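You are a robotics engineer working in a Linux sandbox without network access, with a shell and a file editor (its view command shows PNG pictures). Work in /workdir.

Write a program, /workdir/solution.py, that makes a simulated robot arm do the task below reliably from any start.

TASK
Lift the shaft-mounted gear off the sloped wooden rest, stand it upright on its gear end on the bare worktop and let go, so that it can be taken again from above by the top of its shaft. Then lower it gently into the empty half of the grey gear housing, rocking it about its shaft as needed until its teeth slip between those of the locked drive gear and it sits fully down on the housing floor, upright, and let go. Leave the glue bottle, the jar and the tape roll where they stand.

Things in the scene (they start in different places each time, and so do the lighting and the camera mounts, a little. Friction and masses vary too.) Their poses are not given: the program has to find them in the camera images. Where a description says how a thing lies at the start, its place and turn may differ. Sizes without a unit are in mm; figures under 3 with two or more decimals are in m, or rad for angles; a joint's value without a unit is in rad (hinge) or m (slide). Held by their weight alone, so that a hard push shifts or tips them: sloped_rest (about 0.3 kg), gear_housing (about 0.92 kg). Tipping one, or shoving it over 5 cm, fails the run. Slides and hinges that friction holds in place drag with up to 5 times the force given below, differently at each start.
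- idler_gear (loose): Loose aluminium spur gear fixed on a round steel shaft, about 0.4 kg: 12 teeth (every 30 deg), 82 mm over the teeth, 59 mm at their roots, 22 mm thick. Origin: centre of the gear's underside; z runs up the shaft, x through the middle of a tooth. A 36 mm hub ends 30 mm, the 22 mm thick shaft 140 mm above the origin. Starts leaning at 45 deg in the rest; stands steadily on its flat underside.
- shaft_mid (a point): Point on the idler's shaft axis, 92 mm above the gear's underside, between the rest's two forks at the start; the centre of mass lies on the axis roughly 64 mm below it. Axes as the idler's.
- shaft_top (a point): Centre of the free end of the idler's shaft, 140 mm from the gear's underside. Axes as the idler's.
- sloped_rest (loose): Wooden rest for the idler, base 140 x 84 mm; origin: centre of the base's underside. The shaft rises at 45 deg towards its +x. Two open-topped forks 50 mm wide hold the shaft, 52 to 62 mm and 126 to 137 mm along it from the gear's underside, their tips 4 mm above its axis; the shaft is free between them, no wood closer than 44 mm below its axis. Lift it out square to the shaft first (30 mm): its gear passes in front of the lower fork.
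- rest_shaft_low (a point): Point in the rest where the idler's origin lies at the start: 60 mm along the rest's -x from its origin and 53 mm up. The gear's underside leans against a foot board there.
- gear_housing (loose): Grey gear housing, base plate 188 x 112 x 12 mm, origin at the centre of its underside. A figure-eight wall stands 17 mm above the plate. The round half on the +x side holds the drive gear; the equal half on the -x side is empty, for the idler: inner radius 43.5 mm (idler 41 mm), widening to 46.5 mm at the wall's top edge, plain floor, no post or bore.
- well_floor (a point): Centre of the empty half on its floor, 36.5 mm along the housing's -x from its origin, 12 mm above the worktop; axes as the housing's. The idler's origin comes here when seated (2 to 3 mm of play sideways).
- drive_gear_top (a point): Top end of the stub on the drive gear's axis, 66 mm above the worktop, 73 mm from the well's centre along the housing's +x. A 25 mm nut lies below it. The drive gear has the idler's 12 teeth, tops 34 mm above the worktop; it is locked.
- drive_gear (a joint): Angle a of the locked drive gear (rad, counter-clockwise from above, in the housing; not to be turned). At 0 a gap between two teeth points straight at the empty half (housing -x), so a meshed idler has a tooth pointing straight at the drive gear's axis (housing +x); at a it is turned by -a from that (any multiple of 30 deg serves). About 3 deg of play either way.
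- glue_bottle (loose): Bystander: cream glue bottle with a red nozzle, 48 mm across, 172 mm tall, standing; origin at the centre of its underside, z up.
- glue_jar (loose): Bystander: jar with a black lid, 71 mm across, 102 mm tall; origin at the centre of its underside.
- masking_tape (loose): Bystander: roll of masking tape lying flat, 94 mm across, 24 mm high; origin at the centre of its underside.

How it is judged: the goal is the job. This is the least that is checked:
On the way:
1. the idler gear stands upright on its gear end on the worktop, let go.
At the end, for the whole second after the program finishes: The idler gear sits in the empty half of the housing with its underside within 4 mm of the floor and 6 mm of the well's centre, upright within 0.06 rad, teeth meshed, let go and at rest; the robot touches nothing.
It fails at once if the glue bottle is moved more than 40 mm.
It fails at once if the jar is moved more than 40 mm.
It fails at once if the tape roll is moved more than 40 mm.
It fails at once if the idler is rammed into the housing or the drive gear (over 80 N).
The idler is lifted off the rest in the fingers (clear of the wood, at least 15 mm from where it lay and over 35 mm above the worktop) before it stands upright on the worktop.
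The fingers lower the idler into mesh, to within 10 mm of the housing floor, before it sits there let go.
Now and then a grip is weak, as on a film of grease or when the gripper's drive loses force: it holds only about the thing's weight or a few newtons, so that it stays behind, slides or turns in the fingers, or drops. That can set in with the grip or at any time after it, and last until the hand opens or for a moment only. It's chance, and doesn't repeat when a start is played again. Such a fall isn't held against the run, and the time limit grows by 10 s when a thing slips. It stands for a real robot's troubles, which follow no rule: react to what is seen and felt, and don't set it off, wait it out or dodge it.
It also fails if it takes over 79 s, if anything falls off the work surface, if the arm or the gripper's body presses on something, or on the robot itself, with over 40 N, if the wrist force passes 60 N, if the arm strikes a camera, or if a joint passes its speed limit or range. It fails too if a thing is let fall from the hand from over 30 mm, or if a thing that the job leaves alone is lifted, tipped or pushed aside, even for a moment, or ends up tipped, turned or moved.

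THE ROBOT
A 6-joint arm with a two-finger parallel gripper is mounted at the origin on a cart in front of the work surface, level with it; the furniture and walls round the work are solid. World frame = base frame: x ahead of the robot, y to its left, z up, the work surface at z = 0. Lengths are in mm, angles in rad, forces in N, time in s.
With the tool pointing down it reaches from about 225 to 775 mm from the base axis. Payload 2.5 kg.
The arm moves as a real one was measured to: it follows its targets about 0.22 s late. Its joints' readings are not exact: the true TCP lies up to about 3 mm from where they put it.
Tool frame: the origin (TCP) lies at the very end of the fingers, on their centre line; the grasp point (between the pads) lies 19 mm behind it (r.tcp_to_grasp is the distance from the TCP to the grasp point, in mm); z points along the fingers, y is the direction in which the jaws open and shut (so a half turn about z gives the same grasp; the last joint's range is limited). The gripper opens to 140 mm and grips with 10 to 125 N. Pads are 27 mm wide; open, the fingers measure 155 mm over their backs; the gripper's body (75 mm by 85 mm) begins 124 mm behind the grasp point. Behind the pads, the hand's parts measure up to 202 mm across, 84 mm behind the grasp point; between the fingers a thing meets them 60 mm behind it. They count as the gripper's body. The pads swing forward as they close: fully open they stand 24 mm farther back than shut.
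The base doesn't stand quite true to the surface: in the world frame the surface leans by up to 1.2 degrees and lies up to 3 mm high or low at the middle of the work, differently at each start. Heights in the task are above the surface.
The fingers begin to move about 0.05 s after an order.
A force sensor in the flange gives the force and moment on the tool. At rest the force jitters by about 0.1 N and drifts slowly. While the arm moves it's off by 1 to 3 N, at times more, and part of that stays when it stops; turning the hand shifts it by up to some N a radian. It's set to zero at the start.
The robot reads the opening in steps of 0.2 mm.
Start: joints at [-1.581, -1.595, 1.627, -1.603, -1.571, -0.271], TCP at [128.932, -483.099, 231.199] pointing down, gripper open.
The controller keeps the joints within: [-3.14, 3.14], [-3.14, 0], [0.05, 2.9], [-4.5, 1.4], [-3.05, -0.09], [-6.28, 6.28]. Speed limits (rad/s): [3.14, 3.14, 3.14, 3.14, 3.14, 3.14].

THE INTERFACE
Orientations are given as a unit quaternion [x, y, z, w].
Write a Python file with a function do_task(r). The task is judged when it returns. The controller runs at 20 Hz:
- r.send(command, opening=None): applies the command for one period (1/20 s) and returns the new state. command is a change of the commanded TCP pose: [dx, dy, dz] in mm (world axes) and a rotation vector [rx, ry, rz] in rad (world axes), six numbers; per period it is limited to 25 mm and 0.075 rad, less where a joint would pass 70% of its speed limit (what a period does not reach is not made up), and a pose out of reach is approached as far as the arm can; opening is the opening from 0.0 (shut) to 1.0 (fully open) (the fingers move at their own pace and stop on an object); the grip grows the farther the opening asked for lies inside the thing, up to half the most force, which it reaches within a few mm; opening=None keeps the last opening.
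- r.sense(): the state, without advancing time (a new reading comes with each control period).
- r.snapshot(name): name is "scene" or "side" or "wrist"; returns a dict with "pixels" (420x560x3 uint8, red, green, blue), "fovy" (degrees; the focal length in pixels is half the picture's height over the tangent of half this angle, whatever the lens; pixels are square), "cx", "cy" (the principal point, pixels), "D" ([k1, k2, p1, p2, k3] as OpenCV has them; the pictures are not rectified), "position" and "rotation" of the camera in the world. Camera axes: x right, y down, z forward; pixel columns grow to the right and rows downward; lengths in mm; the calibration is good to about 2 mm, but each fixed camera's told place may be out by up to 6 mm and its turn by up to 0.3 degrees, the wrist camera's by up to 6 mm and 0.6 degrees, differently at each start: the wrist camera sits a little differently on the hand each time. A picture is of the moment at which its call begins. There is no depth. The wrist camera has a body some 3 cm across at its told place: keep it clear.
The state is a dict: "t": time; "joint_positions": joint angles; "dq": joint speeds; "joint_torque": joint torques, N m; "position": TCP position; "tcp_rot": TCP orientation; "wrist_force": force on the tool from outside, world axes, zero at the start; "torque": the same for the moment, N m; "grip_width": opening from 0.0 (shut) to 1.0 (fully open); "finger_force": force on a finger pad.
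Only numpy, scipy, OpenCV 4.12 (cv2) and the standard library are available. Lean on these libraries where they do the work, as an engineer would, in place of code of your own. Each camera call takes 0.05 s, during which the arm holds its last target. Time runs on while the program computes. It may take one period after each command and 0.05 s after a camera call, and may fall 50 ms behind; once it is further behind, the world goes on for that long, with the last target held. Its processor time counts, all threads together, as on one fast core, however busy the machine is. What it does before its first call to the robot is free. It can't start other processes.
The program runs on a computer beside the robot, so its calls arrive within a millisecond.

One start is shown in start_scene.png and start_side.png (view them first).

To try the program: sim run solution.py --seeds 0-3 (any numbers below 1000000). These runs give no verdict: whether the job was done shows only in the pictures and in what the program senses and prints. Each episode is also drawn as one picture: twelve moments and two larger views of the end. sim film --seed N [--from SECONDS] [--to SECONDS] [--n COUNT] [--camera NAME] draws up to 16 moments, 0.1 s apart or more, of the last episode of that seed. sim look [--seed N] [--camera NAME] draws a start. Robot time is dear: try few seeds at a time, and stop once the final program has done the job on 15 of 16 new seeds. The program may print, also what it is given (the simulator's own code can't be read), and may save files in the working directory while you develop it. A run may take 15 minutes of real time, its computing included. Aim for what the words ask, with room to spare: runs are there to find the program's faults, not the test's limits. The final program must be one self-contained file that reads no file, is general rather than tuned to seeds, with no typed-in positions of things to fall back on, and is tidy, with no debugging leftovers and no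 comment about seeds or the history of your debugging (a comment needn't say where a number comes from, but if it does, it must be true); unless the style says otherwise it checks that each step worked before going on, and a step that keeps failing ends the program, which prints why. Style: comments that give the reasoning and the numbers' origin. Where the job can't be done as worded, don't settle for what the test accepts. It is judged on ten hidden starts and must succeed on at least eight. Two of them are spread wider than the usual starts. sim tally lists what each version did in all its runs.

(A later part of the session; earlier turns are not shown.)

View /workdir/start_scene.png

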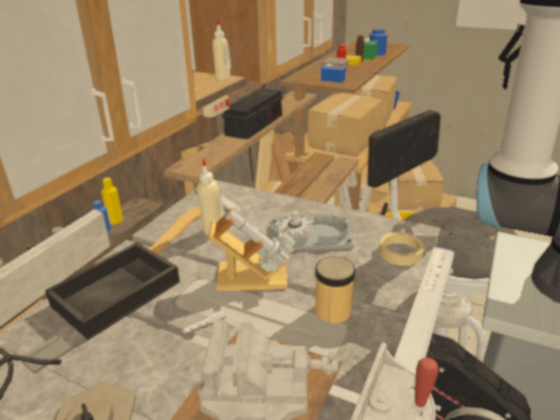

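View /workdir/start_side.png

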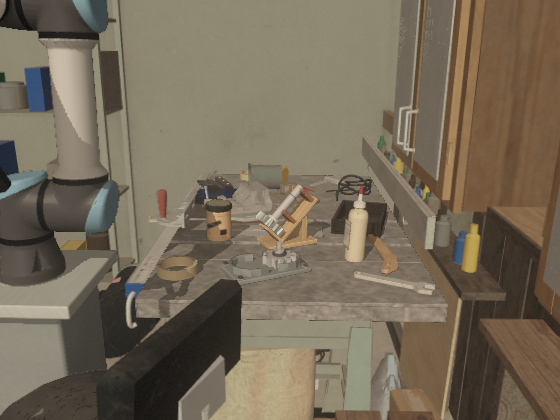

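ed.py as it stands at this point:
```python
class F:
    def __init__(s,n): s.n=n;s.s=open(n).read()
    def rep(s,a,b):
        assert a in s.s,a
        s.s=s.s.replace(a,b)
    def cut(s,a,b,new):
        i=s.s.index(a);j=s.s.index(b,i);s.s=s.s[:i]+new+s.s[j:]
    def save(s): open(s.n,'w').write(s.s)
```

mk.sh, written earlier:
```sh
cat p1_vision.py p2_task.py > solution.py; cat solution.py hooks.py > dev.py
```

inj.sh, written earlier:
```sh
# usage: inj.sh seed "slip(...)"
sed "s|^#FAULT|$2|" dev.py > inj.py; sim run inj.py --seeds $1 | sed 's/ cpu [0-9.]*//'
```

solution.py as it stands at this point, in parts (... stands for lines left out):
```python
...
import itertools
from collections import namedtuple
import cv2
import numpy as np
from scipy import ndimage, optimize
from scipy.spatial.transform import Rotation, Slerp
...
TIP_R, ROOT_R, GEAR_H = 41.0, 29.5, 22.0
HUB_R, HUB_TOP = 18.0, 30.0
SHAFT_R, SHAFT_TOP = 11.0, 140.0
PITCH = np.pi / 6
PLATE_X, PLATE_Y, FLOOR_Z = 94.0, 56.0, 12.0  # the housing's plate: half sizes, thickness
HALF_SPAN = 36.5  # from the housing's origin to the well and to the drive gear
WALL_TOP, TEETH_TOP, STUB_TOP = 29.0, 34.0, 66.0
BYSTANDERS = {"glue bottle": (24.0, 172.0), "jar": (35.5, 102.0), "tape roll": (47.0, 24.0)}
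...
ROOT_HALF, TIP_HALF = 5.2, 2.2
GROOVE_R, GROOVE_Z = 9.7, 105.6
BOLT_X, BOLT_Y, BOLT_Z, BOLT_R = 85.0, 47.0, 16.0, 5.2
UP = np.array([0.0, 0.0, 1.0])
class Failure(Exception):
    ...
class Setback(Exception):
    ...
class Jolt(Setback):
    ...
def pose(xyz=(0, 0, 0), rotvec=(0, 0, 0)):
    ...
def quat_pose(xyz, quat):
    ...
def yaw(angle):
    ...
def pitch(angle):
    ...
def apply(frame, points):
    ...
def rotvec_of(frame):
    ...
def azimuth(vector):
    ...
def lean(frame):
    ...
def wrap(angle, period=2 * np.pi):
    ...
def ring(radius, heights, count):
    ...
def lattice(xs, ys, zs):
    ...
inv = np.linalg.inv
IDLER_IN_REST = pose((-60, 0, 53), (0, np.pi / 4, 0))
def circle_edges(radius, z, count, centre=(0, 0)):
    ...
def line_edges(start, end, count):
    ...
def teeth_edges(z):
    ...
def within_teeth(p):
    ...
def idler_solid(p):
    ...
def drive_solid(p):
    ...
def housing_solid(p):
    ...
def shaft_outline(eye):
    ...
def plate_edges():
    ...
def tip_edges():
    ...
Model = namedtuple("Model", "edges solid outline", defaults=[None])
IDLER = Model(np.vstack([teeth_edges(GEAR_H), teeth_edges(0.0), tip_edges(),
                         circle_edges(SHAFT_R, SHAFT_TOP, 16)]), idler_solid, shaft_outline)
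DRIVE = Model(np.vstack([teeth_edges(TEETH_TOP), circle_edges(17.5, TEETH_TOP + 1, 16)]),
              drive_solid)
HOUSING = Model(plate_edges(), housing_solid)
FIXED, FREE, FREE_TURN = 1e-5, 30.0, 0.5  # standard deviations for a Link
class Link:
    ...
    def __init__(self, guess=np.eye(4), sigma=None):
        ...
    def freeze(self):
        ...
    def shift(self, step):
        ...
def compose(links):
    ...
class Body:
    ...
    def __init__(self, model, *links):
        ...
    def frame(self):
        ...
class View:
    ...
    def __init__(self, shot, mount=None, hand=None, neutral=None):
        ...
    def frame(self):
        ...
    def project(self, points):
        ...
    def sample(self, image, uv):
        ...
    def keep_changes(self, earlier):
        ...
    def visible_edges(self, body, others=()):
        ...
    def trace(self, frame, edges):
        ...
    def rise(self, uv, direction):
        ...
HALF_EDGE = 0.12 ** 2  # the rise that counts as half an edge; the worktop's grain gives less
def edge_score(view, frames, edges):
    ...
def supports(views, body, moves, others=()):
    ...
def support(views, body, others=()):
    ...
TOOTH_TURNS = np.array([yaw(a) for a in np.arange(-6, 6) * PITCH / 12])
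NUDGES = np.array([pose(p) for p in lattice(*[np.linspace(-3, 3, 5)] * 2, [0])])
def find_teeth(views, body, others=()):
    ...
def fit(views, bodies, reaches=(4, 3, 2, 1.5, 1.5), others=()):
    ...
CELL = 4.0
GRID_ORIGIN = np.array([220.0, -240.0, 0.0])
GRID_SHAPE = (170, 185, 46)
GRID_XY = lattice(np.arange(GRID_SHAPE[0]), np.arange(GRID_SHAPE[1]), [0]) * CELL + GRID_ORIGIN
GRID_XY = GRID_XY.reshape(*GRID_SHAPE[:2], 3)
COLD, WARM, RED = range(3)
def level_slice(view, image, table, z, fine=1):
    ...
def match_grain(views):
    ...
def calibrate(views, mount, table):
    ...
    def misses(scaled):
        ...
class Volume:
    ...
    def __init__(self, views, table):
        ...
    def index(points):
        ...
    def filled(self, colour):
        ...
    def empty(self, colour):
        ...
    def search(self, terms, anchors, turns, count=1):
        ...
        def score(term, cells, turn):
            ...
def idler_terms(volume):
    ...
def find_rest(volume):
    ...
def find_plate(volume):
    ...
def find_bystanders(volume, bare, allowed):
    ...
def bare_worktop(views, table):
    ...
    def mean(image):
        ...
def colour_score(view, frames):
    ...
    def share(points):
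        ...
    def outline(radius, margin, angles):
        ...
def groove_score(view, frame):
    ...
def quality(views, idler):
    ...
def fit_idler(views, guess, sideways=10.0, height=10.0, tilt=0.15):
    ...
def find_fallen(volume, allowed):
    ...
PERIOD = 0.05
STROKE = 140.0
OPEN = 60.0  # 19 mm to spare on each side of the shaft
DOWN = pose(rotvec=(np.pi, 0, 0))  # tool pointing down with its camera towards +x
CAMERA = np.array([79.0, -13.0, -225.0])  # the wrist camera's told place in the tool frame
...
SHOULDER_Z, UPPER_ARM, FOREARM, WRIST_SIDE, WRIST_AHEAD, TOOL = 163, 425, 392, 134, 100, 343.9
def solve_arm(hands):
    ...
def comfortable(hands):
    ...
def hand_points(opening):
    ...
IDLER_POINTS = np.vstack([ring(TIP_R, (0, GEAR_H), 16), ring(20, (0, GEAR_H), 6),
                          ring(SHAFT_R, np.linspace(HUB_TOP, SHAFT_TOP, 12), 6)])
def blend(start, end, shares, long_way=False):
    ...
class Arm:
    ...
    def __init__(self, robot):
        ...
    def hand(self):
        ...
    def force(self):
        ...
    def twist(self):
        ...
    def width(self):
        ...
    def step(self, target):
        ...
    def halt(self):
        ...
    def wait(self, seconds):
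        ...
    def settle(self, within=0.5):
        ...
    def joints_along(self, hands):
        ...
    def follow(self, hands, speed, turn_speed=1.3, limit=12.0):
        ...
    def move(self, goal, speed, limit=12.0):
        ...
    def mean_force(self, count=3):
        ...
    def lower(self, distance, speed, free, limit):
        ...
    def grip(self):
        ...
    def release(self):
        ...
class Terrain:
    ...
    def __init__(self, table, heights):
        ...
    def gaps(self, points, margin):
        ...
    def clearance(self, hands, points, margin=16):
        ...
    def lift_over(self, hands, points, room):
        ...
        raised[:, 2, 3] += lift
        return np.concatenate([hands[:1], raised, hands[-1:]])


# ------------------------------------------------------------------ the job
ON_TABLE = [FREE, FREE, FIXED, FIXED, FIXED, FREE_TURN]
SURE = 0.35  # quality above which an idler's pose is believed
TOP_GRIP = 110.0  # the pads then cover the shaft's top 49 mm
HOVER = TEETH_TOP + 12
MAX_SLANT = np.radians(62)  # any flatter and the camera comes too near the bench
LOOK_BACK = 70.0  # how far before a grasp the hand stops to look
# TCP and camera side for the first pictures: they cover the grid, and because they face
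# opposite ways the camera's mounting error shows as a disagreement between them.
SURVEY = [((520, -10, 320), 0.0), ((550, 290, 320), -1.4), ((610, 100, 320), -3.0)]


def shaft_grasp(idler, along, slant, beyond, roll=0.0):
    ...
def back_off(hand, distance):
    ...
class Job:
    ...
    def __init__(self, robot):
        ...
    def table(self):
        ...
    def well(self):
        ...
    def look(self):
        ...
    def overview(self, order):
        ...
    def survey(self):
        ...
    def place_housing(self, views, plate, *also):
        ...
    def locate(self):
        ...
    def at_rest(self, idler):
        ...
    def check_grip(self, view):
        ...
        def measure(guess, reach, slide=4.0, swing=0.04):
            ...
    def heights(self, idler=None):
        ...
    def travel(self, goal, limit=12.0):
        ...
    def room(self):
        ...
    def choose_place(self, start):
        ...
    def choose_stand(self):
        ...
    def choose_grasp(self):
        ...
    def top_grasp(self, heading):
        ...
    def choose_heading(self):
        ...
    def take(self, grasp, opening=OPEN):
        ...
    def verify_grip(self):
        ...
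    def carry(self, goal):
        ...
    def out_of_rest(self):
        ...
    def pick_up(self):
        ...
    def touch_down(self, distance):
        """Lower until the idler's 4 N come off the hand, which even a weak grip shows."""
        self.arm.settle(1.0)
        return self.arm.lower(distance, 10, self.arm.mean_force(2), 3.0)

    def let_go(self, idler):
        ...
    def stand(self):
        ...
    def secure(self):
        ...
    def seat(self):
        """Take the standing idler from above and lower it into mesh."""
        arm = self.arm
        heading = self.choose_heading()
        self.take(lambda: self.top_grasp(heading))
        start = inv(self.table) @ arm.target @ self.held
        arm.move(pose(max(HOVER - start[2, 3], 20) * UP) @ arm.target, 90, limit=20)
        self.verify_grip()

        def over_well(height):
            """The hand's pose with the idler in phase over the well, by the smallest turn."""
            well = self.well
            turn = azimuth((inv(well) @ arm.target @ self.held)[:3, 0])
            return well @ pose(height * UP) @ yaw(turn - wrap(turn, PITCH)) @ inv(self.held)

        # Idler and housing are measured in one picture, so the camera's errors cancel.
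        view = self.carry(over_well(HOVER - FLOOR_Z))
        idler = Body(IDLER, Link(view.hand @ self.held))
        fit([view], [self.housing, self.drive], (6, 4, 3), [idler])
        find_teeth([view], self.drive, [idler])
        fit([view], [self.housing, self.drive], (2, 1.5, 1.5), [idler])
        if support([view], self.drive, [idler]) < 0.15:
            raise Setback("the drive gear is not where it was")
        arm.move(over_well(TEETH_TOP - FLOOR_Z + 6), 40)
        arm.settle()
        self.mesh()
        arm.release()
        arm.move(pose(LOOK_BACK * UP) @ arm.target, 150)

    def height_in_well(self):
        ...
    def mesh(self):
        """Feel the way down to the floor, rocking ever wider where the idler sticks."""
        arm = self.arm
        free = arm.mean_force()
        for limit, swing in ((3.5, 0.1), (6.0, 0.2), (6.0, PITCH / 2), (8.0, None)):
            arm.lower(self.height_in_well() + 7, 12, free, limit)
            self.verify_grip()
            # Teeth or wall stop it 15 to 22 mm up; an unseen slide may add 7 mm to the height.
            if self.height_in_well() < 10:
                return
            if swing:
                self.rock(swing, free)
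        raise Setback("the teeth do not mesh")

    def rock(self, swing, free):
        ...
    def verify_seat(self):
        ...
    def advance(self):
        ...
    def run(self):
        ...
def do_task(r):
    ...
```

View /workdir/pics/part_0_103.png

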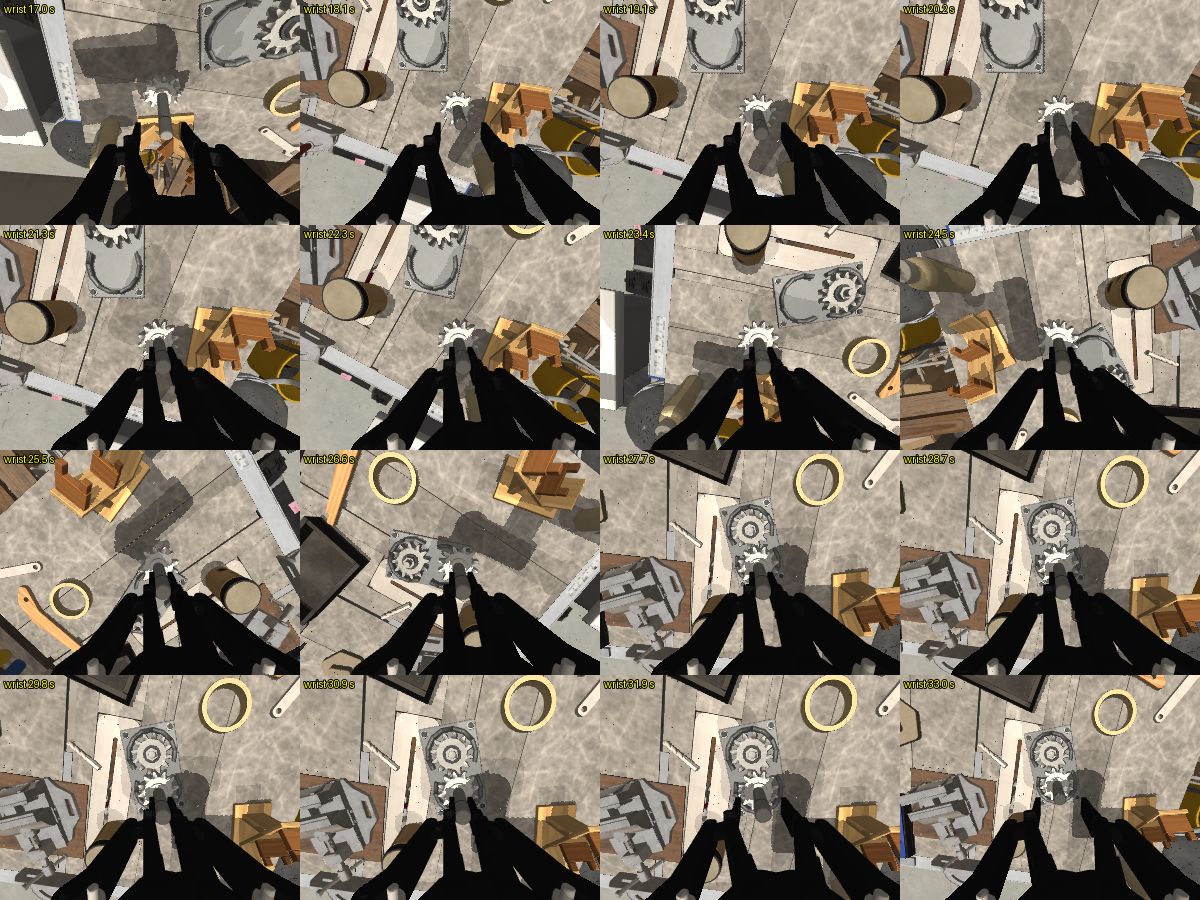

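```bash
cd /workdir && cat > t20.py <<'EOF'
import pickle,glob,numpy as np
for f in sorted(glob.glob('d/run_*.pkl')):
    L=pickle.load(open(f,'rb'));q=None;out=[]
    for k,n,x in L:
        if k!='snap': q=x['joint_positions'][5]
        elif n=='wrist': out.append(round(q,1))
    print(f,*out[:14])
EOF
python3 t20.py; grep -n "def travel" -A18 p2_task.py
```

```text
d/run_194170.pkl -0.3 1.7 2.9 2.6 2.6 1.5 -0.2 -0.2 -0.1 -0.1 -0.3 1.7 2.9 -0.3
d/run_197635.pkl -0.3 1.7 2.9 3.5 3.5 -0.1 -0.2 -0.2 -0.6 -0.6 -0.6 -0.5 -0.5 -0.5
d/run_200899.pkl -0.3 1.7 2.9 3.7 3.7 4.1 0.4 0.4 0.3 0.1 0.1 0.0 0.3 0.3
d/run_200950.pkl -0.3 1.7 2.9 3.2 3.2 3.6 3.6 3.6 3.6 3.6 3.6 3.6 3.7 -0.0
d/run_209060.pkl -0.3 1.7 2.9 2.7 2.7 3.0 -0.2 -0.4 0.2
d/run_209508.pkl -0.3 1.7 2.9 3.1 3.1 1.1 0.2 0.2 -0.0 0.0 0.1 0.1 0.3 0.3
d/run_212859.pkl -0.3 1.7 2.9 3.5 3.5 3.9 0.1 0.1 0.1 0.1 0.1 0.5 0.6 0.6
d/run_216344.pkl -0.3 1.7 2.9 3.8 3.8 3.8 3.0 1.7 -0.3 -3.0 -3.0 -1.3 0.5 0.4
d/run_598032.pkl -0.3 1.7 2.9 2.3 2.2 1.3 -0.1 -0.1 0.2 0.2
d/run_598035.pkl -0.3 1.7 2.9 2.7 2.7 0.7 1.0 -0.2 -0.3 1.7 2.9 -0.3 -0.3 0.0
d/run_598037.pkl -0.3 1.7 2.9 3.8 3.8 2.3 0.5 0.5 0.6 0.6
d/run_598039.pkl -0.3 1.7 2.9 3.5 3.5 3.8 -0.3 -0.2 -0.4 -0.4
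d/run_598041.pkl -0.3 1.7 2.9 3.8 3.8 4.7 0.3 0.3 0.3 0.3
524:    def travel(self, goal, limit=12.0):
525-        """Go to a pose over whatever is in between; a load is carried as low as is safe."""
526-        arm = self.arm
527-        speed, turn_speed = (180, 1.1) if arm.holding else (380, 1.4)
528-        points = hand_points(2 * SHAFT_R if arm.holding else arm.opening)
529-        if arm.holding:
530-            points = np.vstack([points, apply(self.held, IDLER_POINTS)])
531-        for long_way in (False, True):
532-            path = blend(arm.target, goal, np.linspace(0, 1, 41), long_way)
533-            if self.housing:  # before that, the hand keeps to the survey's height
534-                # Where it is not bare, small tools may be lying.
535-                heights = np.maximum(self.heights(self.idler), 16 * ~self.bare, dtype=np.float32)
536-                path = Terrain(self.table, heights).lift_over(path, points, 12)
537-            q = arm.joints_along(path)
538-            if np.abs(q[:, 5]).max() < 6.0 and q[:, 2].max() < 2.75:
539-                return arm.follow(path, speed, turn_speed, limit)
540-        raise Setback("no path within the arm's reach")
541-
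542-    def room(self):
```

```bash
cd /workdir && cat > e100.py <<'EOF'
from ed import F
f=F('p2_task.py')
f.rep('''        for long_way in (False, True):
''','''        # The last joint ends at 6.28: leave it room for rocking and, before a grasp, carrying.
        last_joint = 5.7 if arm.holding else 4.7
        for long_way in (False, True):
''')
f.rep("if np.abs(q[:, 5]).max() < 6.0 and q[:, 2].max() < 2.75:","if abs(q[-1, 5]) < last_joint and np.abs(q[:, 5]).max() < 6.1 and q[:, 2].max() < 2.75:")
f.save()
EOF
python3 e100.py && sh mk.sh && awk 'length>100{print FILENAME": "FNR": "length}' solution.py; sim run solution.py --seeds 104-107
```

```text
seed 104: ran (29.39 s, 1.19 s of it while the program computed)
  peaks (forces smoothed over 0.04 s; joint_speed as a share of its limit): {'wrist_N': 9.18, 'joint_speed': 0.59}
  printed:
    the idler sits in mesh
seed 105: ran (32.43 s, 0.68 s of it while the program computed)
  peaks (forces smoothed over 0.04 s; joint_speed as a share of its limit): {'wrist_N': 22.95, 'joint_speed': 0.6}
  printed:
    the idler sits in mesh
seed 106: ran (29.82 s, 1.02 s of it while the program computed)
  peaks (forces smoothed over 0.04 s; joint_speed as a share of its limit): {'wrist_N': 12.05, 'joint_speed': 0.59}
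  printed:
    the idler sits in mesh
seed 107: ran (43.3 s, 2.45 s of it while the program computed)
  peaks (forces smoothed over 0.04 s; joint_speed as a share of its limit): {'wrist_N': 38.43, 'joint_speed': 0.59}
  printed:
    21.2 s: the idler has moved in the fingers
    21.6 s: the idler slipped out of the fingers
    the idler sits in mesh
seed 104 drawn, picture: /workdir/pics/film_32_104.png
seed 105 drawn, picture: /workdir/pics/film_32_105.png
seed 106 drawn, picture: /workdir/pics/film_32_106.png
seed 107 drawn, picture: /workdir/pics/film_32_107.png
4 run
```

View /workdir/pics/film_32_105.png

View /workdir/pics/film_32_107.png

```bash
cd /workdir && sim tally | tail -1; sim film --seed 107 --from 19.6 --to 22.8 --n 16 --camera side;  sim film --seed 107 --from 19.6 --to 22.8 --n 16 --camera wrist
```

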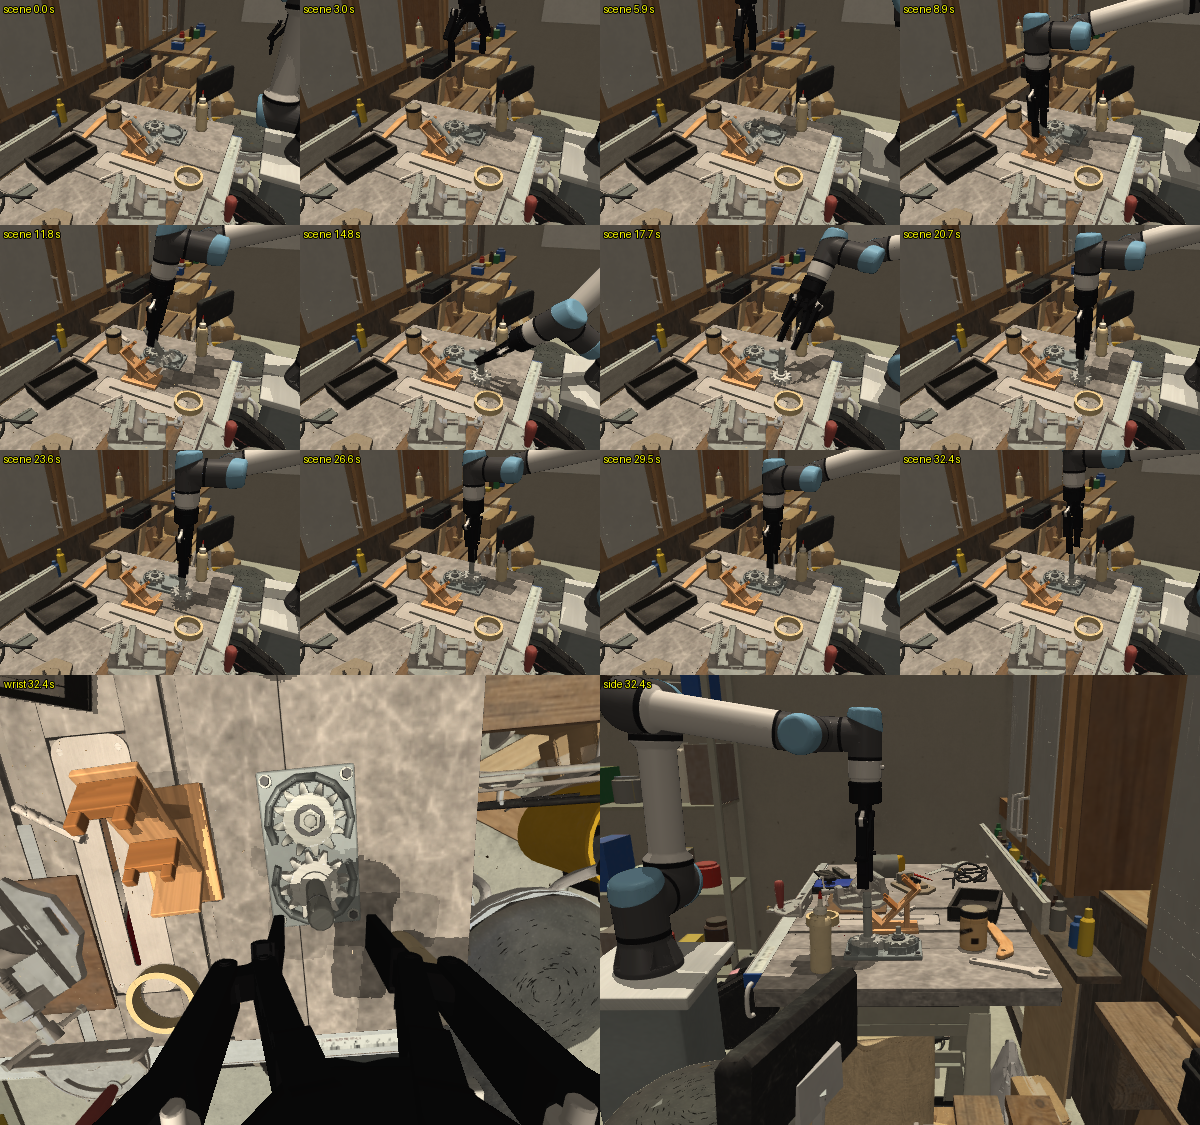

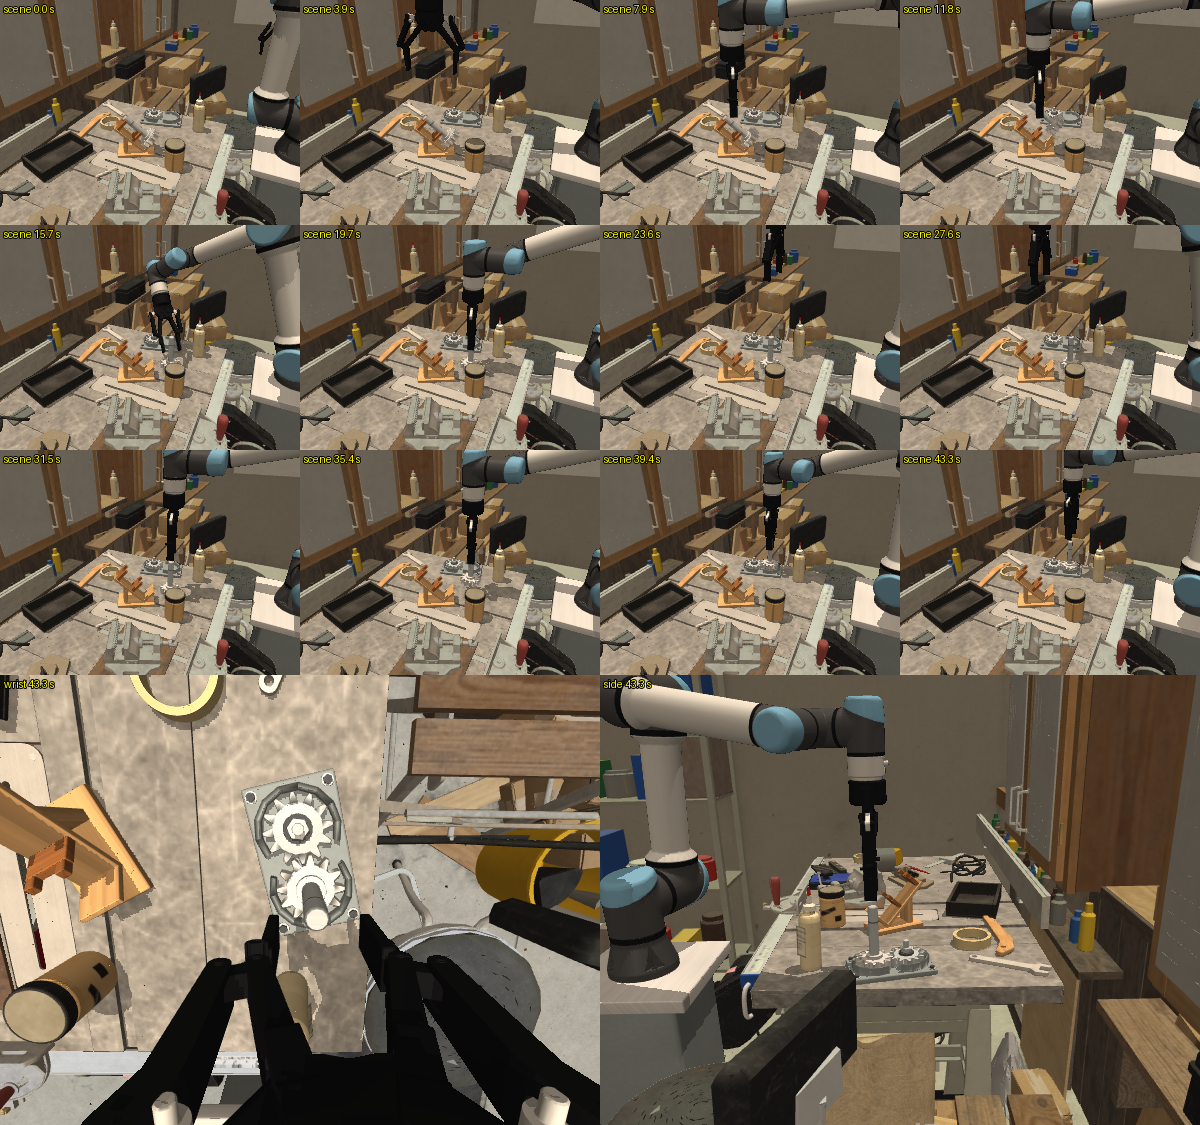

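```text
version 17, solution.py as it stands: 4 runs, on seeds 104-107; peak wrist force 38 N, highest fall 1 mm, largest shift of a thing to be left alone 1 mm
picture: /workdir/pics/part_1_107.png
picture: /workdir/pics/part_2_107.png
```

View /workdir/pics/part_1_107.png

View /workdir/pics/part_2_107.png

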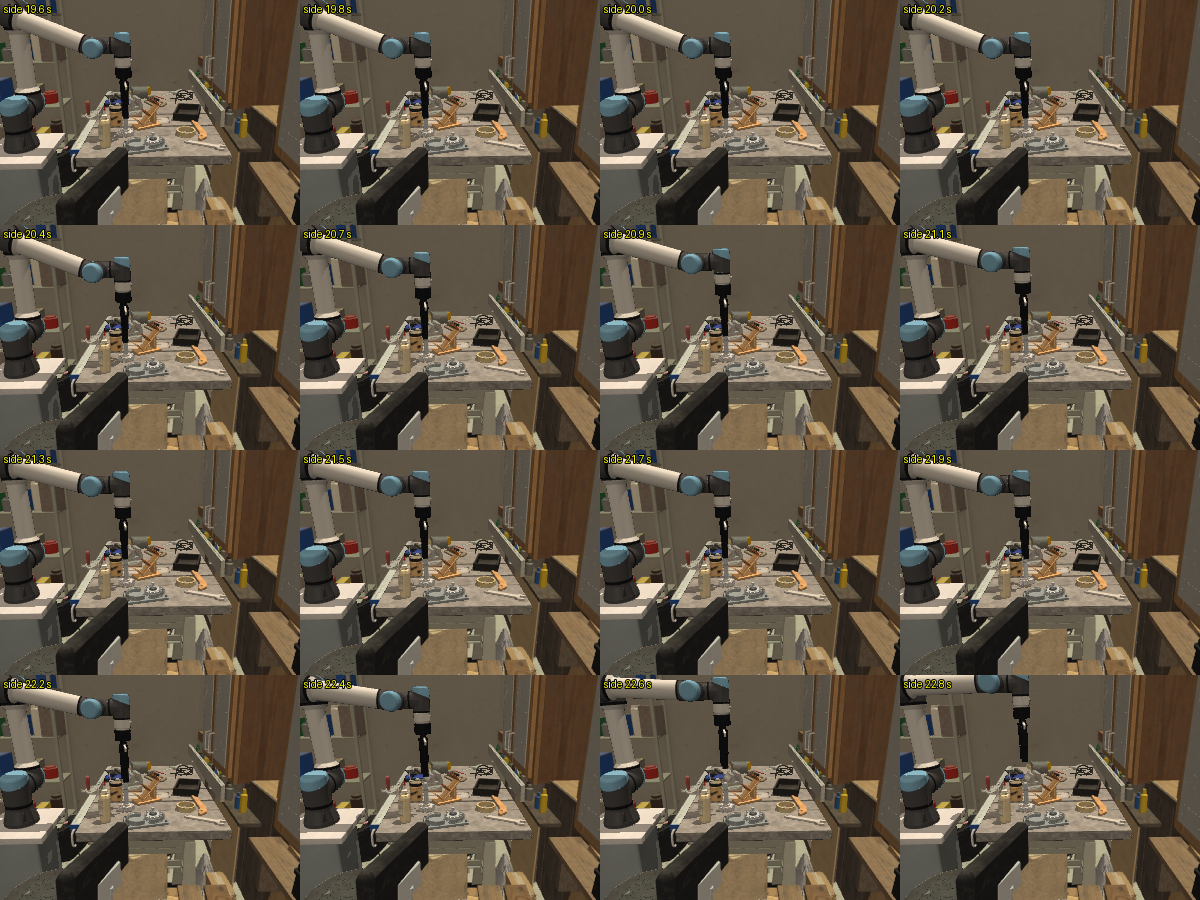

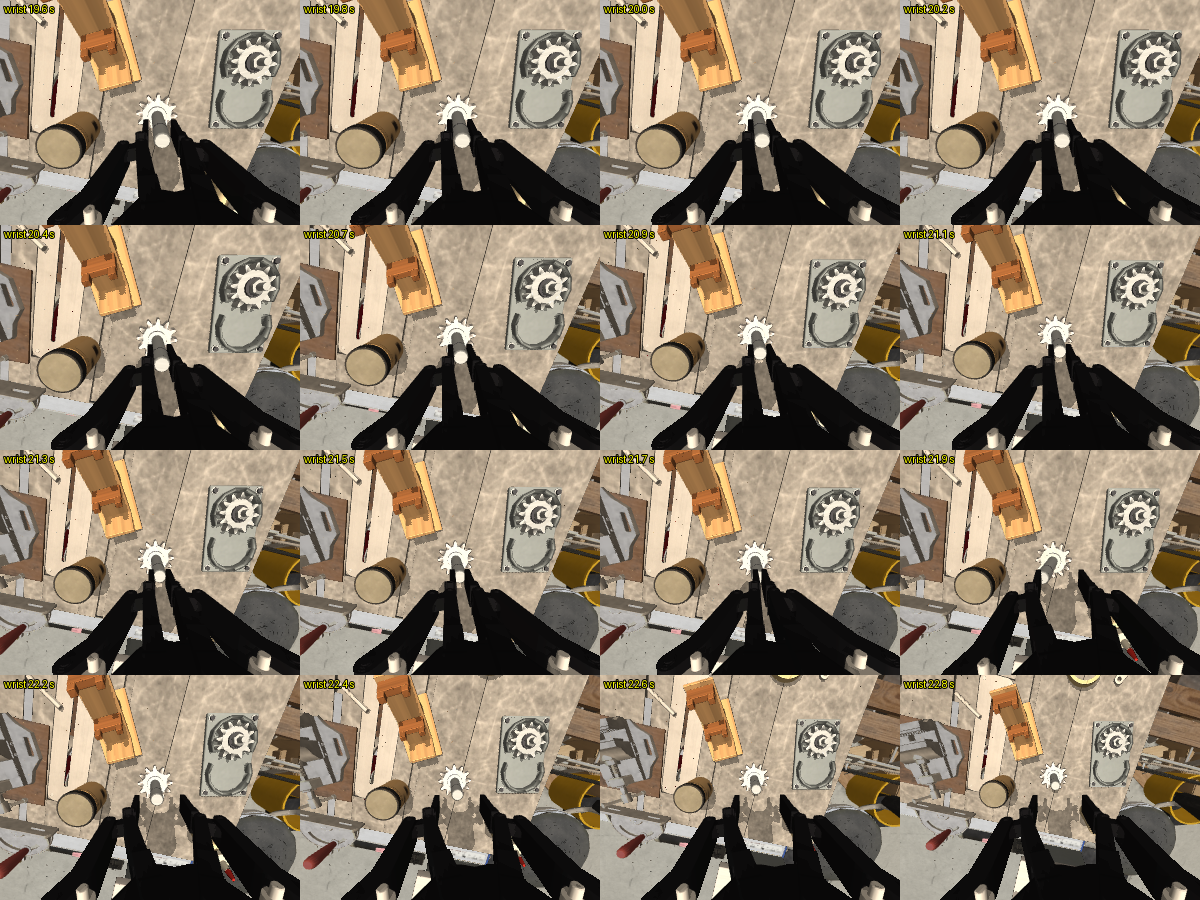

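```bash
cd /workdir && cat > e101.py <<'EOF'
from ed import F
f=F('p2_task.py')
f.rep("TOP_GRIP = 110.0  # the pads then cover the shaft's top 49 mm","TOP_GRIP = 104.0  # the fingers then reach 55 mm down the shaft, more than it is lifted")
f.rep('''        start = inv(self.table) @ arm.target @ self.held
        arm.move(pose(max(HOVER - start[2, 3], 20) * UP) @ arm.target, 90, limit=20)
''','''        # A short lift first: if the idler stays behind, its shaft is still well within the pads.
        arm.move(pose(24 * UP) @ arm.target, 70, limit=20)
''')
f.rep('''        arm = self.arm
        arm.release()
        arm.move(pose(max(230''','''        arm = self.arm
        if arm.width < SHAFT_R:  # shut fingers may rest on the shaft's end and drag it over
            arm.move(back_off(arm.target, 6), 40, limit=np.inf)
            arm.settle(2)
        arm.release()
        arm.move(pose(max(230''')
f.save()
EOF
python3 e101.py && sh mk.sh && awk 'length>100{print FILENAME": "FNR": "length}' solution.py; sh inj.sh 105 ""; cat show.py
```

```text
seed 105: ran (32.4 s, 0.75 s of it while the program computed)
  peaks (forces smoothed over 0.04 s; joint_speed as a share of its limit): {'wrist_N': 12.52, 'joint_speed': 0.6}
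  printed:
    [  0.0-  5.7] survey mount [-4.8   2.82  0.53  0.   -0.02 -0.32] tab [ 1.04 -0.02  0.72] idler [500.02 242.54  55.29] lean 44.9 az 2 ph 1.7 well [505.88  83.46  13.71] lean 0.7 az 2 ph 8.6 {'glue': array([412., -20.]), 'jar': array([768., 112.]), 'tape': array([360., 296.])}
          fit [501.54 241.78  55.39] lean 45.1 az 3 ph -0.0 d [ 1.52 -0.75  0.1 ] q 0.76 s 0.41
    [  5.7- 10.1] take [ 65.32  -0.   -46.52] lean 45.0 az -180 ph -2.6 w 19.2 ff 61
    [ 11.0- 11.0] check_grip False [ 62.29  -0.4  -46.77] lean 43.7 az -180 ph 4.1 q 0.64
    [  5.7- 11.0] pick_up 
    [ 11.0- 11.0] choose_stand [428.01 184.     2.65] tip 1 q [ 0.44 -1.61  2.53 -3.1  -2.05 -2.55]
    [ 13.1- 13.1] check_grip False [ 62.22  -0.37 -46.66] lean 43.4 az -180 ph 4.5 q 0.78
    [ 14.1- 14.1] check_grip False [ 62.25  -0.22 -46.01] lean 43.4 az -180 ph 4.1 q 0.84
    [ 11.0- 14.1] carry 
    [ 15.3- 15.8] lower True F [-6.43 -1.97 13.25] z 81.5
    [ 11.0- 16.6] stand 
          fit [425.74 182.12   2.64] lean 1.4 az 0 ph -14.8 d [-2.27 -1.88 -0.01] q 0.88 s 0.56
    [ 16.6- 22.8] take [  0.46  -0.   -85.02] lean 0.1 az 180 ph 14.9 w 20.1 ff 61
    [ 24.0- 24.0] check_grip False [  0.53  -0.81 -85.01] lean 0.2 az -165 ph -14.7 q 0.85
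    [ 25.8- 25.8] check_grip False [  0.53  -0.9  -85.01] lean 0.2 az -167 ph -14.8 q 0.66
    [ 24.0- 25.8] carry 
    [ 27.1- 29.6] lower True F [-1.87  0.9  16.35] z 99.1
    [ 29.6- 29.6] check_grip False [ -0.14  -0.92 -85.02] lean 0.2 az -164 ph -14.8 q 0.66
    [ 26.9- 29.6] mesh drive 0.60 [-0.67  0.05  0.34] lean 0.2 az -30 ph 0.0 well [505.71  82.55  13.71] lean 0.7 az 2 ph 8.6
    [ 16.6- 30.6] seat 
          fit [504.92  82.72  13.07] lean 1.0 az 3 ph 8.3 d [-0.79  0.18 -0.64] q 0.69 s 0.53
    [ 30.6- 31.1] verify_seat 
    the idler sits in mesh
    d/run_217525.pkl
seed 105 drawn, picture: /workdir/pics/film_33_105.png
1 run
import sys
from u import *
import viz
log=pickle.load(open(sys.argv[1],'rb'))
t=0;ims=[]
for k,a,x in log:
    if k!='snap': t=x['t']
    elif a=='wrist':
        im=cv2.resize(x['pixels'][40:340,150:450,::-1],None,fx=2,fy=2,interpolation=cv2.INTER_CUBIC);cv2.putText(im,f'{t:.1f}',(5,25),0,.8,(0,255,255),2);ims.append(im)
cv2.imwrite('m.png',viz.grid(ims[int(sys.argv[2]):][:9],3))
if len(sys.argv)>3:
  for k,a,x in log:
    if k=='send' and float(sys.argv[3])<=x['t']<=float(sys.argv[4]): print(f"{x['t']:.2f}",x['position'].round(1),a[0][:3].round(1),x['wrist_force'].round(1),x['torque'].round(2),f"cmd {a[1]*140:.0f} w {x['grip_width']*140:.1f} ff {x['finger_force']:.1f}")
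```

```bash
cd /workdir && python3 - <<'EOF'
import pickle,numpy as np
L=pickle.load(open('d/run_217525.pkl','rb'))
for k,a,x in L:
    if k=='send' and (np.linalg.norm(x['wrist_force'])>7 or 15.5<x['t']<16.2 or 29.3<x['t']<29.8): print(f"{x['t']:.2f}",x['position'].round(1),a[0][:3].round(1),x['wrist_force'].round(1),f"cmd {a[1]*140:.0f} w {x['grip_width']*140:.1f} ff {x['finger_force']:.1f}")
EOF
```

```text
6.69 [608.2 106.7 313.2] [ -3.8  12.1 -12.4] [ 3.3 -6.5  1.6] cmd 60 w 92.7 ff 0.0
9.79 [566.8 244.4 101.6] [ 0.  -0.1  0. ] [ 2.9 -6.9  1.7] cmd 20 w 22.1 ff 1.3
9.84 [566.8 244.4 101.7] [ 0.  -0.1  0. ] [ 2.5 -6.7  2.8] cmd 18 w 20.8 ff 22.9
9.89 [566.9 244.4 101.8] [ 0.  -0.1  0. ] [ 2.2 -6.7  3.4] cmd 16 w 19.9 ff 47.7
9.94 [566.9 244.4 101.9] [ 0.  -0.1  0. ] [ 2.3 -6.4  3.8] cmd 14 w 19.2 ff 60.8
10.44 [564.2 244.1 105.6] [-2.3 -0.1  2.4] [ 2.9 -4.6 -4.7] cmd 0 w 19.2 ff 61.0
10.49 [562.7 244.1 107.3] [-2.3 -0.1  2.4] [ 2.3 -5.1 -4.7] cmd 0 w 19.2 ff 61.0
10.54 [560.9 244.  109.3] [-2.3 -0.1  2.4] [ 3.1 -4.7 -4.3] cmd 0 w 19.2 ff 61.0
10.64 [556.9 243.8 113.7] [-1.8 -0.1  1.9] [ 2.4 -5.5 -5.7] cmd 0 w 19.2 ff 61.0
10.74 [552.8 243.7 118.1] [-0.9 -0.   0.9] [ 2.3 -4.7 -4.7] cmd 0 w 19.2 ff 61.0
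10.79 [550.9 243.6 120.1] [-0.5 -0.   0.5] [ 3.  -5.2 -5.1] cmd 0 w 19.2 ff 61.0
10.84 [549.4 243.5 121.7] [0. 0. 0.] [ 2.6 -5.  -4.9] cmd 0 w 19.2 ff 61.0
10.89 [548.1 243.5 123. ] [0. 0. 0.] [ 2.4 -4.5 -4.9] cmd 0 w 19.2 ff 61.0
10.94 [547.3 243.5 123.9] [0. 0. 0.] [ 2.3 -4.9 -4.7] cmd 0 w 19.2 ff 61.0
11.04 [546.2 243.4 124.9] [0. 0. 0.] [ 2.7 -4.7 -4.9] cmd 0 w 19.2 ff 61.0
11.20 [545.7 243.4 125.4] [0.  0.  1.8] [ 3.  -4.8 -4.9] cmd 0 w 19.2 ff 61.0
11.25 [545.5 243.4 125.6] [0.  0.  3.5] [ 2.5 -4.7 -5.3] cmd 0 w 19.2 ff 61.1
11.30 [545.4 243.3 126.2] [0.  0.  5.3] [ 2.7 -5.1 -5.4] cmd 0 w 19.2 ff 61.0
11.35 [545.4 243.3 127.7] [0.  0.  7.1] [ 2.7 -4.7 -5.6] cmd 0 w 19.2 ff 61.1
11.40 [545.3 243.3 130.3] [0.  0.  8.8] [ 2.  -5.1 -5.5] cmd 0 w 19.2 ff 61.1
11.45 [545.3 243.3 134.3] [0.  0.  8.8] [ 2.  -5.  -5.4] cmd 0 w 19.2 ff 61.1
11.50 [545.4 243.3 139.7] [0.  0.  8.8] [ 2.2 -4.7 -6. ] cmd 0 w 19.2 ff 61.1
11.55 [545.5 243.4 146.2] [-3.4 -2.1  4.3] [ 2.9 -4.6 -5.1] cmd 0 w 19.2 ff 61.0
11.60 [545.6 243.2 153.2] [-6.8 -4.2 -2.3] [ 4.3 -4.5 -3.8] cmd 0 w 19.2 ff 61.0
11.65 [544.7 242.4 159.3] [-6.7 -4.1 -3. ] [ 4.8 -4.1 -3.1] cmd 0 w 19.2 ff 61.1
12.35 [467.8 196.6 135.8] [8.1 5.1 6.7] [-5.  -5.2 -7.6] cmd 0 w 19.2 ff 61.1
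12.40 [465.7 195.8 133.8] [0. 0. 0.] [-4.6 -5.5 -7.2] cmd 0 w 19.2 ff 61.1
13.70 [449.  184.7 111. ] [ 0.   0.  -3.4] [-3.1 -5.1 -3.8] cmd 0 w 19.2 ff 61.1
13.80 [444.3 182.  101.1] [0. 0. 0.] [-2.5 -4.8 -4.7] cmd 0 w 19.2 ff 61.1
13.85 [442.9 181.1  97.5] [0. 0. 0.] [-3.2 -4.4 -4.4] cmd 0 w 19.2 ff 61.1
15.55 [441.1 179.1  82.9] [ 0.   0.  -0.5] [-2.6 -4.6 -3.5] cmd 0 w 19.2 ff 61.1
15.60 [441.1 179.1  82.5] [ 0.   0.  -0.5] [-2.6 -4.5 -3.5] cmd 0 w 19.2 ff 61.1
15.65 [441.1 179.1  82.1] [ 0.   0.  -0.5] [-2.5 -4.1 -3.6] cmd 0 w 19.2 ff 61.1
15.70 [441.1 179.1  81.7] [ 0.   0.  -0.5] [-3.2 -5.1 -0.8] cmd 0 w 19.2 ff 61.4
15.75 [441.3 179.1  81.6] [ 0.   0.  -0.5] [-6.2 -5.8  4.1] cmd 0 w 19.2 ff 61.8
15.80 [441.5 179.   81.5] [-0.5 -0.3  1.4] [-9.4 -6.2  9.5] cmd 0 w 19.2 ff 62.2
15.85 [441.6 179.   81.5] [0. 0. 0.] [-10.9  -5.7  11.6] cmd 60 w 19.2 ff 62.4
15.90 [441.3 179.1  81.1] [0. 0. 0.] [-2.7 -4.5  0.8] cmd 60 w 29.2 ff 0.0
15.95 [441.2 179.   81. ] [0. 0. 0.] [-2.8 -4.5  0.9] cmd 60 w 41.6 ff 0.0
16.00 [441.1 178.9  81.1] [0. 0. 0.] [-3.1 -4.1  1.2] cmd 60 w 54.0 ff 0.0
16.05 [441.1 178.9  81.1] [0. 0. 0.] [-2.5 -4.3  1.7] cmd 60 w 59.9 ff 0.0
16.10 [441.  178.9  81.2] [0. 0. 0.] [-2.5 -4.4  1.1] cmd 60 w 59.9 ff 0.0
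16.15 [441.  178.9  81.2] [-0.9  0.3  1. ] [-2.6 -4.5  1.2] cmd 60 w 59.9 ff 0.0
24.15 [427.  182.4 111.2] [0.  0.  3.5] [-4.5 -2.1 -5.2] cmd 0 w 20.1 ff 60.8
24.30 [427.2 182.  115.7] [ 5.3 -6.5  2.1] [-4. -1. -6.] cmd 0 w 20.1 ff 60.9
29.35 [506.4  83.4 100.9] [ 0.   0.  -0.6] [-3.6 -1.9 -4.3] cmd 0 w 20.1 ff 60.9
29.40 [506.4  83.4 100.2] [ 0.   0.  -0.6] [-3.5 -1.7 -4.6] cmd 0 w 20.1 ff 60.9
29.45 [506.4  83.4  99.6] [ 0.   0.  -0.6] [-3.5 -1.6 -4.2] cmd 0 w 20.1 ff 60.9
29.50 [506.6  83.4  99.2] [ 0.   0.  -0.6] [-3.9 -1.4  4.1] cmd 0 w 20.1 ff 61.6
29.55 [506.9  83.4  99.1] [-0.5 -0.2  1.9] [-5.1 -0.3 12. ] cmd 0 w 20.1 ff 62.5
29.65 [506.8  83.4  99.1] [0. 0. 0.] [-5.3  0.1 10. ] cmd 60 w 20.1 ff 62.4
29.70 [506.5  83.3  98.8] [0. 0. 0.] [-3.6 -1.2  0.1] cmd 60 w 30.1 ff 0.0
29.75 [506.4  83.2  98.7] [0. 0. 0.] [-3.3 -1.4  0.2] cmd 60 w 42.5 ff 0.0
```

```bash
cd /workdir && cat > e102.py <<'EOF'
from ed import F
f=F('p2_task.py')
f.rep('''        return self.arm.lower(distance, 10, self.arm.mean_force(2), 3.0)''','''        return self.arm.lower(distance, FEEL_SPEED, self.arm.mean_force(2), 3.0)''')
f.rep("arm.lower(self.height_in_well() + 7, 12, free, limit)","arm.lower(self.height_in_well() + 7, FEEL_SPEED, free, limit)")
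f.rep("HOVER = TEETH_TOP + 12\n","HOVER = TEETH_TOP + 12\nFEEL_SPEED = 7.0  # mm/s; the arm's lag adds about 1 N per mm/s to the force of a touch\n")
f.save()
EOF
python3 e102.py && sh mk.sh && awk 'length>100{print FILENAME": "FNR": "length}' solution.py; sim run solution.py --seeds 200-203
```

```text
seed 200: ran (30.29 s, 0.84 s of it while the program computed)
  peaks (forces smoothed over 0.04 s; joint_speed as a share of its limit): {'wrist_N': 6.93, 'joint_speed': 0.59}
  printed:
    the idler sits in mesh
seed 201: ran (31.07 s, 0.62 s of it while the program computed)
  peaks (forces smoothed over 0.04 s; joint_speed as a share of its limit): {'wrist_N': 5.81, 'joint_speed': 0.59}
  printed:
    the idler sits in mesh
seed 202: ran (32.12 s, 0.77 s of it while the program computed)
  peaks (forces smoothed over 0.04 s; joint_speed as a share of its limit): {'wrist_N': 6.72, 'joint_speed': 0.59}
  printed:
    the idler sits in mesh
seed 203: ran (31.12 s, 0.72 s of it while the program computed)
  peaks (forces smoothed over 0.04 s; joint_speed as a share of its limit): {'wrist_N': 6.07, 'joint_speed': 0.6}
  printed:
    the idler sits in mesh
seed 200 drawn, picture: /workdir/pics/film_37_200.png
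seed 201 drawn, picture: /workdir/pics/film_37_201.png
seed 202 drawn, picture: /workdir/pics/film_37_202.png
seed 203 drawn, picture: /workdir/pics/film_37_203.png
4 run
```

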